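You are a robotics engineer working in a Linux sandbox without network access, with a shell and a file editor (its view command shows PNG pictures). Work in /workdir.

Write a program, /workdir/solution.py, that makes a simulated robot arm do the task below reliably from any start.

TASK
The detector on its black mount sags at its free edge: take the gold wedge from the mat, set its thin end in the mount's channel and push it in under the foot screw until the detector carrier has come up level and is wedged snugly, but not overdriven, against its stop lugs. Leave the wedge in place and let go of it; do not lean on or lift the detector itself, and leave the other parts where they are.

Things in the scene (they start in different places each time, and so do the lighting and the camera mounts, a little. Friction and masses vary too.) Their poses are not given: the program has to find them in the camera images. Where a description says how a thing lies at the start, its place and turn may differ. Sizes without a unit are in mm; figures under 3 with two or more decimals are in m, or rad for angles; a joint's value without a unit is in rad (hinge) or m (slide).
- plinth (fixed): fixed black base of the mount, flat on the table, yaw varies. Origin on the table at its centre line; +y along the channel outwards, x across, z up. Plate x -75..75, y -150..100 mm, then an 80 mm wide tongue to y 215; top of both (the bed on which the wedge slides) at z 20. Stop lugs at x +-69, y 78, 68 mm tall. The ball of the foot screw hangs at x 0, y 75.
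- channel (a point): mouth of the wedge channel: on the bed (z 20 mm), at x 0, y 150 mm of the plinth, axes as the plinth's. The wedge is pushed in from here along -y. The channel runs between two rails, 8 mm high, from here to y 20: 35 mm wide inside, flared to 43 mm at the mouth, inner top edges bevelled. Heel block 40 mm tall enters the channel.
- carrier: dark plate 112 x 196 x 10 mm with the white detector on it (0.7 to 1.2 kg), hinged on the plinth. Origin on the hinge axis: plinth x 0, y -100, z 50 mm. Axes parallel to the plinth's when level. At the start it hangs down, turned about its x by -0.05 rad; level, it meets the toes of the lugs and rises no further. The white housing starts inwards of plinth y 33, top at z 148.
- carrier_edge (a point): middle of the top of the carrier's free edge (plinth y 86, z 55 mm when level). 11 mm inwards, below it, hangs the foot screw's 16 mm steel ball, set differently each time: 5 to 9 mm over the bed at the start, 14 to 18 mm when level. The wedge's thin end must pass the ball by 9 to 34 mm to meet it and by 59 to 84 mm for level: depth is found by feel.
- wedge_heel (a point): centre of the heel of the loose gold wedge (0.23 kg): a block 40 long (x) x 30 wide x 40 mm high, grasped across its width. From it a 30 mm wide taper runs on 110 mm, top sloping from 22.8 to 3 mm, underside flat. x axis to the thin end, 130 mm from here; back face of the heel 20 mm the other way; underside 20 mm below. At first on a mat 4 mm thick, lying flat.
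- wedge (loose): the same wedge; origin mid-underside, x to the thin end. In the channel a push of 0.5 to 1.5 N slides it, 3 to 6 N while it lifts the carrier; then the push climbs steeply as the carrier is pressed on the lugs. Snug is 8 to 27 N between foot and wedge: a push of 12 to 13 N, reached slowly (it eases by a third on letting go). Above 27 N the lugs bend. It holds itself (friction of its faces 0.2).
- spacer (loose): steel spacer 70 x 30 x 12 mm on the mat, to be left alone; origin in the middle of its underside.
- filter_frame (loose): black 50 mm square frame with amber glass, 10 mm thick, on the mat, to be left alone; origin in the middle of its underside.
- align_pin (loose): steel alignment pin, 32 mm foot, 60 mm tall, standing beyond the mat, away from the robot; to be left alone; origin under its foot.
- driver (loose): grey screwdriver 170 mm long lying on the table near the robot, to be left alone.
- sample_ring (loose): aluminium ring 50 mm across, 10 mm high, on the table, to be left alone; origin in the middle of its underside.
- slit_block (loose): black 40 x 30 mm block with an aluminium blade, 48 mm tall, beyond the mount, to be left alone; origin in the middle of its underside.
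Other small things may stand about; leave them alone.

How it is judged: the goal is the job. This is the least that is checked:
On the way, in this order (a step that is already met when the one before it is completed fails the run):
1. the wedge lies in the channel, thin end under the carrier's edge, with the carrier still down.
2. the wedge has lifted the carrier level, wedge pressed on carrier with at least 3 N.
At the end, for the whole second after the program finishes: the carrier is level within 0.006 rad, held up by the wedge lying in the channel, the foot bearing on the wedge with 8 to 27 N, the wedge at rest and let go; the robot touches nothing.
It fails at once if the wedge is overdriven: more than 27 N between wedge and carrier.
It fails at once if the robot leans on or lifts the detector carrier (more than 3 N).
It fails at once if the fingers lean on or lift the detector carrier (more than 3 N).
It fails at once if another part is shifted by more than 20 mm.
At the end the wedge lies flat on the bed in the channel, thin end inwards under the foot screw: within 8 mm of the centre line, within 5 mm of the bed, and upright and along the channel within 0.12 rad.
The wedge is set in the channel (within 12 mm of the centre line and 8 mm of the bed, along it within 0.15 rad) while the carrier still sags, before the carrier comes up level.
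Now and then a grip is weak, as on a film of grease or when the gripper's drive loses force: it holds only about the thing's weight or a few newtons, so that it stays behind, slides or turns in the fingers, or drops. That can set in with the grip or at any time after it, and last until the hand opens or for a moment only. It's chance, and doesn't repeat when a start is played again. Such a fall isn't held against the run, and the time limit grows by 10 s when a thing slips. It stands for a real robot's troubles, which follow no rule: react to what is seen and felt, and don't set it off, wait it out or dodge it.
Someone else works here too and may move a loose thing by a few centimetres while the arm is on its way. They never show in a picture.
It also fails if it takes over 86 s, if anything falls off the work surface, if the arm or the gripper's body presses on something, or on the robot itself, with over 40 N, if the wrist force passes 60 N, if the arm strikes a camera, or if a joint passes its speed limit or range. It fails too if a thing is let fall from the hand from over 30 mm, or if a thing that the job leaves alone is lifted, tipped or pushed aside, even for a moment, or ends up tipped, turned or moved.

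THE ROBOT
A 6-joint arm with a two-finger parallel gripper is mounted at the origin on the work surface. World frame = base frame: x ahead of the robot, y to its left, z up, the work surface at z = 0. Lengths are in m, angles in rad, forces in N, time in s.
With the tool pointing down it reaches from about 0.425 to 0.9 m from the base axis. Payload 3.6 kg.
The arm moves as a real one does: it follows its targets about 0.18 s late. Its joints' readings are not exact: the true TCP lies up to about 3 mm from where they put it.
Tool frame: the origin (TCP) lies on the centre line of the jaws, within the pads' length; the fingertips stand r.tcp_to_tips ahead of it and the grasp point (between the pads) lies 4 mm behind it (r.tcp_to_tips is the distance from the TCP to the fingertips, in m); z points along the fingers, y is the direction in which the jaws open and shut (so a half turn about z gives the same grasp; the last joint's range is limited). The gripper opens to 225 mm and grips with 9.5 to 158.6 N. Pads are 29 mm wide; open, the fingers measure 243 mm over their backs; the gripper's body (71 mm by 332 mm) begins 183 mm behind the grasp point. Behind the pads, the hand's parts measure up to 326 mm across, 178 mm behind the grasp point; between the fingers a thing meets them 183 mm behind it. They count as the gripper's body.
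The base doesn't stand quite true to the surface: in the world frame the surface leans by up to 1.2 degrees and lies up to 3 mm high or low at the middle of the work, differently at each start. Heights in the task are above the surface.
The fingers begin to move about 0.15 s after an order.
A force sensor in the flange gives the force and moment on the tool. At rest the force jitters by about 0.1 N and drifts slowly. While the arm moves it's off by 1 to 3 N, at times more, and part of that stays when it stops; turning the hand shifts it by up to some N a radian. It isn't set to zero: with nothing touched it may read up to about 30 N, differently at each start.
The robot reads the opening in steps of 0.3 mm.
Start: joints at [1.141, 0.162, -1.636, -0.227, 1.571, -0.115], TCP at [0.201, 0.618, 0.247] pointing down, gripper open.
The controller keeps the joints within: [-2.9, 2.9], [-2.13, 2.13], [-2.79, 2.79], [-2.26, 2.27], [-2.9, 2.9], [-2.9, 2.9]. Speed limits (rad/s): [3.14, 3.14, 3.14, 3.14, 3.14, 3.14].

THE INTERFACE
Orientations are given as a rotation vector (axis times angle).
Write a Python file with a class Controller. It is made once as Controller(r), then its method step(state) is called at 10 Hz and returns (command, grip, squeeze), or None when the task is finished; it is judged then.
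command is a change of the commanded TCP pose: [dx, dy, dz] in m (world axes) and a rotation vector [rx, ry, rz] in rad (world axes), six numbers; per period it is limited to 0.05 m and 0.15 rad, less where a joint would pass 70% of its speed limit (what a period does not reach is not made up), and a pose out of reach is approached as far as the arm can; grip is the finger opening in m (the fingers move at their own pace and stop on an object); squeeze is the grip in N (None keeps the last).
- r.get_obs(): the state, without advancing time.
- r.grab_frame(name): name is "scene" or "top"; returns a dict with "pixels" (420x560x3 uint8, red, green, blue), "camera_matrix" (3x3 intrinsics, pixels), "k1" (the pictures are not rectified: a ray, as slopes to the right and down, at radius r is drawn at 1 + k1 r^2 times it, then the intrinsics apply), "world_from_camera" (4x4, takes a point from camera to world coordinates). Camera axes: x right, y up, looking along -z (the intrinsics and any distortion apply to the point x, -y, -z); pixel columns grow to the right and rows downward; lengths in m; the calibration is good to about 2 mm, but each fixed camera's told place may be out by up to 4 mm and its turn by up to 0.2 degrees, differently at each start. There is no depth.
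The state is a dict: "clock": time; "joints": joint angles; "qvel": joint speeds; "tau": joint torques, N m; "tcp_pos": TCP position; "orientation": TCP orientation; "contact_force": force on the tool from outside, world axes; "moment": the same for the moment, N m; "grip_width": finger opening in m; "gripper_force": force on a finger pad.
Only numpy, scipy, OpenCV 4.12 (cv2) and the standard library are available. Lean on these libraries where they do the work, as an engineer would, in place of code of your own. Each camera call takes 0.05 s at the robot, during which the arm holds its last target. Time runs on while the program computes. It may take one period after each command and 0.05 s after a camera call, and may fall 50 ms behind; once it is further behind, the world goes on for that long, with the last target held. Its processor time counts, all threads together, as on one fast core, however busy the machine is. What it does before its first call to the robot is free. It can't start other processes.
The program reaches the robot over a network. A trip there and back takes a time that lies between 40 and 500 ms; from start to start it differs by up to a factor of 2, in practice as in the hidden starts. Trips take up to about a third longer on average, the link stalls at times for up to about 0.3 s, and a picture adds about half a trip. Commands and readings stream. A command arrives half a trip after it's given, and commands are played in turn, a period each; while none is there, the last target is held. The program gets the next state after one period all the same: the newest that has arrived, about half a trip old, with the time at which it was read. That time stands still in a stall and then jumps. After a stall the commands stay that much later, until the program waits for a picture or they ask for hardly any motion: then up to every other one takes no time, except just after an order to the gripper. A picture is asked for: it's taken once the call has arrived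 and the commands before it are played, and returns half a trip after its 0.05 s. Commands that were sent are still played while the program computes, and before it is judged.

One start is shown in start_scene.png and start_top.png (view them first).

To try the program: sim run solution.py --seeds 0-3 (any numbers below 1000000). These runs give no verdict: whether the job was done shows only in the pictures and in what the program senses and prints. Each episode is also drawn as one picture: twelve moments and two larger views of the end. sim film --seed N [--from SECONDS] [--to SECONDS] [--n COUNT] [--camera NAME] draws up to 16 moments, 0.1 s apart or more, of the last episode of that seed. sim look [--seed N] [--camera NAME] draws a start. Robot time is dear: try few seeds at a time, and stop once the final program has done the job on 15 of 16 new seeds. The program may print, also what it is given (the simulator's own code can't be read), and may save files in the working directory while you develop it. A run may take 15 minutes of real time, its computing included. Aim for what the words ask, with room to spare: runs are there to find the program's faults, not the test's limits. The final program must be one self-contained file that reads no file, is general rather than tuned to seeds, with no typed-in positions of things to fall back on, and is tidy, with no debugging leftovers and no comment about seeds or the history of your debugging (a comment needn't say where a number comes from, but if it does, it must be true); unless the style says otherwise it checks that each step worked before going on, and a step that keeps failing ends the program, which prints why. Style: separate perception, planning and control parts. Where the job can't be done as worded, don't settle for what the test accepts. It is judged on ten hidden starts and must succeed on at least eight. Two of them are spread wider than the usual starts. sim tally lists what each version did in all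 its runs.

View /workdir/start_scene.png

View /workdir/start_top.png

```bash
cd /workdir; ls -la; sim --help; sim run --help; sim look --help; sim film --help; nproc; python3 -c "import matplotlib; print(matplotlib.__version__)"
```

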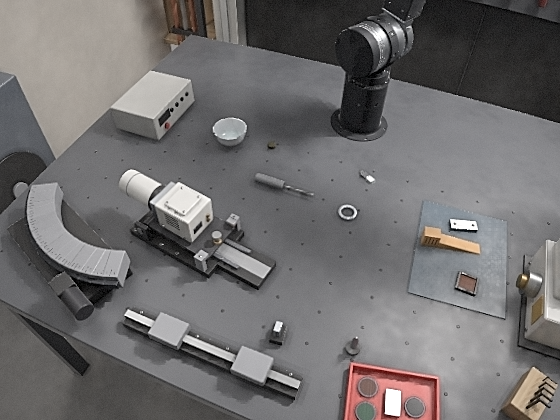

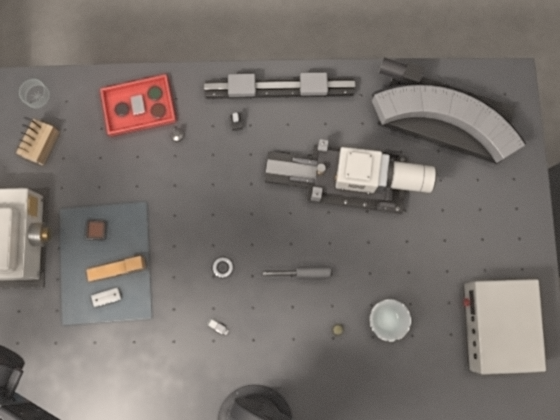

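```text
total 632
drwxr-xr-x  3 agent agent   4096 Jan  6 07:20 .
drwxr-xr-x 23 root  root    4096 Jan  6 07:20 ..
drwxr-xr-x  2 agent agent   4096 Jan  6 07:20 pics
-rw-r--r--  1 agent agent 354847 Jan  1  1970 start_scene.png
-rw-r--r--  1 agent agent 274943 Jan  1  1970 start_top.png
usage: sim [-h] {run,look,film,tally} ...

positional arguments:
  {run,look,film,tally}

options:
  -h, --help            show this help message and exit
usage: sim run [-h] [--seeds SEEDS] [--film] program

positional arguments:
  program

options:
  -h, --help     show this help message and exit
  --seeds SEEDS
  --film
usage: sim look [-h] [--seed SEED] [--camera CAMERA]

options:
  -h, --help       show this help message and exit
  --seed SEED
  --camera CAMERA
usage: sim film [-h] [--seed SEED] [--from START] [--to STOP] [--n N]
                [--camera CAMERA]

options:
  -h, --help       show this help message and exit
  --seed SEED
  --from START
  --to STOP
  --n N
  --camera CAMERA
4
Traceback (most recent call last):
  File "<string>", line 1, in <module>
    import matplotlib; print(matplotlib.__version__)
    ^^^^^^^^^^^^^^^^^
ModuleNotFoundError: No module named 'matplotlib'
```

```bash
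cd /workdir; mkdir -p data; cat > cap.py <<'E'
import numpy as np, pickle, os, glob
class Controller:
    def __init__(s, r):
        s.r=r
        d={'obs':r.get_obs(),'tips':r.tcp_to_tips}
        for c in ('top','scene'):
            d[c]=[r.grab_frame(c) for _ in range(3)]
        n=len(glob.glob('/workdir/data/s*.pkl'))
        pickle.dump(d,open('/workdir/data/s%03d.pkl'%n,'wb'))
        print(n,d['obs'],d['tips'],[a for a in dir(r) if a[0]!='_'], r.get_obs()['clock'])
        for c in ('top','scene'): print({k:v for k,v in d[c][0].items() if k!='pixels'})
    def step(s,st): return None
E
sim run cap.py --seeds 0-3; ls pics data
```

```text
seed 0: ran (3.41 s)
  peaks (forces smoothed over 0.04 s; joint_speed as a share of its limit): {'wrist_N': 0.29, 'joint_speed': 0.0}
  printed:
    3 {'clock': 0.0, 'joints': array([ 1.14067999,  0.16183276, -1.63625682, -0.22641738,  1.57080195,
           -0.11535627]), 'qvel': array([ 0.00077103, -0.00053507, -0.00107882, -0.00046835, -0.00121196,
            0.00024087]), 'tau': array([-1.67290883e-01, -6.01945345e+01,  4.58861193e+01, -1.10295383e+01,
           -2.07778352e-02,  2.61577166e-03]), 'tcp_pos': array([0.20115086, 0.61783241, 0.24605938]), 'orientation': array([ 2.54181259e+00,  1.84556857e+00, -1.20312988e-03]), 'contact_force': array([  6.84553913,  13.23291419, -22.16996511]), 'moment': array([ 0.32793305, -0.41042734, -0.14217585]), 'gripper_force': 0.0, 'grip_width': 0.224924} 0.008 ['Unreachable', 'get_obs', 'grab_frame', 'tcp_to_tips'] 2.0
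    {'camera_matrix': array([[545.8407764 ,   0.        , 281.47127841],
           [  0.        , 545.8407764 , 211.85877347],
           [  0.        ,   0.        ,   1.        ]]), 'k1': -0.07861738272125249, 'world_from_camera': array([[-0.00586753,  0.98072885, -0.19528569,  0.27096925],
           [-0.99993507, -0.00766205, -0.00843504, -0.09450628],
           [-0.00976878,  0.19522352,  0.98071012,  1.36454975],
           [ 0.        ,  0.        ,  0.        ,  1.        ]])}
    {'camera_matrix': array([[431.85575493,   0.        , 282.78347617],
           [  0.        , 431.85575493, 217.76605551],
           [  0.        ,   0.        ,   1.        ]]), 'k1': -0.11519788377457235, 'world_from_camera': array([[-0.41534044, -0.7121061 ,  0.56603641,  1.1177468 ],
           [ 0.9095218 , -0.33616685,  0.24446258,  0.19175553],
           [ 0.01619938,  0.61635765,  0.78729971,  0.88993366],
           [ 0.        ,  0.        ,  0.        ,  1.        ]])}
seed 1: ran (3.19 s)
  peaks (forces smoothed over 0.04 s; joint_speed as a share of its limit): {'wrist_N': 0.28, 'joint_speed': 0.0}
  printed:
    2 {'clock': 0.0, 'joints': array([ 1.14071371,  0.1618528 , -1.63628966, -0.22644206,  1.57081507,
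           -0.11528714]), 'qvel': array([-3.10083617e-04,  4.03767490e-04, -1.82663060e-03,  7.05576982e-05,
            1.41941568e-03,  1.30725847e-03]), 'tau': array([-8.60227978e-01, -5.05283058e+01,  4.60253721e+01, -1.11075735e+01,
           -5.87807199e-02,  6.20150624e-03]), 'tcp_pos': array([0.20112286, 0.61783552, 0.24603347]), 'orientation': array([ 2.54184327e+00,  1.84552213e+00, -1.25177350e-03]), 'contact_force': array([  1.99153836, -12.56128746,  -5.71536738]), 'moment': array([-0.12707047,  0.05470016, -0.14265366]), 'gripper_force': 0.0, 'grip_width': 0.224924} 0.008 ['Unreachable', 'get_obs', 'grab_frame', 'tcp_to_tips'] 1.8
    {'camera_matrix': array([[545.8407764 ,   0.        , 281.47127841],
           [  0.        , 545.8407764 , 211.85877347],
           [  0.        ,   0.        ,   1.        ]]), 'k1': -0.07861738272125249, 'world_from_camera': array([[-3.87045305e-02,  9.81793984e-01, -1.85963790e-01,
             2.78439383e-01],
           [-9.99231387e-01, -3.91846638e-02,  1.09437691e-03,
            -6.79778326e-02],
           [-6.21247594e-03,  1.85863214e-01,  9.82555989e-01,
             1.38872949e+00],
           [ 0.00000000e+00,  0.00000000e+00,  0.00000000e+00,
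             1.00000000e+00]])}
    {'camera_matrix': array([[431.85575493,   0.        , 282.78347617],
           [  0.        , 431.85575493, 217.76605551],
           [  0.        ,   0.        ,   1.        ]]), 'k1': -0.11519788377457235, 'world_from_camera': array([[-0.37320479, -0.70965504,  0.59758506,  1.1333095 ],
           [ 0.92768341, -0.29311054,  0.2312784 ,  0.18057116],
           [ 0.0110306 ,  0.64068396,  0.76772547,  0.83763102],
           [ 0.        ,  0.        ,  0.        ,  1.        ]])}
seed 2: ran (3.23 s)
  peaks (forces smoothed over 0.04 s; joint_speed as a share of its limit): {'wrist_N': 0.28, 'joint_speed': 0.0}
  printed:
    1 {'clock': 0.0, 'joints': array([ 1.14073947,  0.16185878, -1.63627695, -0.22642038,  1.57077963,
           -0.11526604]), 'qvel': array([-0.00048655, -0.00068598,  0.00093982,  0.0007834 ,  0.00092053,
           -0.00152556]), 'tau': array([-2.35693290e-03, -5.16630319e+01,  4.58493934e+01, -1.10106871e+01,
           -9.20557381e-03, -4.41350265e-03]), 'tcp_pos': array([0.20111809, 0.6178327 , 0.24603171]), 'orientation': array([ 2.54180803e+00,  1.84550559e+00, -1.24490636e-03]), 'contact_force': array([ -0.51114569,  -4.83105936, -19.01128447]), 'moment': array([ 0.15922547,  0.26325408, -0.06904153]), 'gripper_force': 0.0, 'grip_width': 0.224924} 0.008 ['Unreachable', 'get_obs', 'grab_frame', 'tcp_to_tips'] 1.8333
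    {'camera_matrix': array([[545.8407764 ,   0.        , 281.47127841],
           [  0.        , 545.8407764 , 211.85877347],
           [  0.        ,   0.        ,   1.        ]]), 'k1': -0.07861738272125249, 'world_from_camera': array([[ 0.01461296,  0.97936004, -0.20159456,  0.26026017],
           [-0.99983007,  0.01657799,  0.00806245, -0.07083281],
           [ 0.01123807,  0.20144248,  0.97943587,  1.38630608],
           [ 0.        ,  0.        ,  0.        ,  1.        ]])}
    {'camera_matrix': array([[431.85575493,   0.        , 282.78347617],
           [  0.        , 431.85575493, 217.76605551],
           [  0.        ,   0.        ,   1.        ]]), 'k1': -0.11519788377457235, 'world_from_camera': array([[-0.41352018, -0.71291945,  0.56634523,  1.13429821],
           [ 0.9104862 , -0.32105572,  0.2606494 ,  0.19405126],
           [-0.00399365,  0.6234333 ,  0.78186634,  0.87755304],
           [ 0.        ,  0.        ,  0.        ,  1.        ]])}
seed 3: ran (2.64 s)
  peaks (forces smoothed over 0.04 s; joint_speed as a share of its limit): {'wrist_N': 0.31, 'joint_speed': 0.0}
  printed:
    0 {'clock': 0.0, 'joints': array([ 1.14070413,  0.16185373, -1.63630174, -0.22642292,  1.57083322,
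           -0.11530083]), 'qvel': array([-0.00066361,  0.00113986, -0.00012982,  0.00053588, -0.00054656,
           -0.00092272]), 'tau': array([ 9.32341663e-01, -6.04042403e+01,  4.58276686e+01, -1.10055693e+01,
            7.84808986e-02, -1.17551273e-03]), 'tcp_pos': array([0.20111717, 0.6178248 , 0.2460213 ]), 'orientation': array([ 2.54183951e+00,  1.84552735e+00, -1.30976445e-03]), 'contact_force': array([ 6.22958053, -0.04841381,  0.53612654]), 'moment': array([-0.00830912, -0.07995649, -0.03585551]), 'gripper_force': 0.0, 'grip_width': 0.224924} 0.008 ['Unreachable', 'get_obs', 'grab_frame', 'tcp_to_tips'] 1.2917
    {'camera_matrix': array([[545.8407764 ,   0.        , 281.47127841],
           [  0.        , 545.8407764 , 211.85877347],
           [  0.        ,   0.        ,   1.        ]]), 'k1': -0.07861738272125249, 'world_from_camera': array([[ 0.02316779,  0.98105863, -0.19232059,  0.25090229],
           [-0.9996738 ,  0.02066537, -0.01500768, -0.07648535],
           [-0.01074904,  0.19260555,  0.98121739,  1.38150059],
           [ 0.        ,  0.        ,  0.        ,  1.        ]])}
    {'camera_matrix': array([[431.85575493,   0.        , 282.78347617],
           [  0.        , 431.85575493, 217.76605551],
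           [  0.        ,   0.        ,   1.        ]]), 'k1': -0.11519788377457235, 'world_from_camera': array([[-0.403026  , -0.72746561,  0.55530517,  1.11850838],
           [ 0.91515504, -0.31515495,  0.25133367,  0.18524093],
           [-0.00782943,  0.60948433,  0.79275946,  0.88448972],
           [ 0.        ,  0.        ,  0.        ,  1.        ]])}
4 run
data:
s000.pkl
s001.pkl
s002.pkl
s003.pkl

pics:
```

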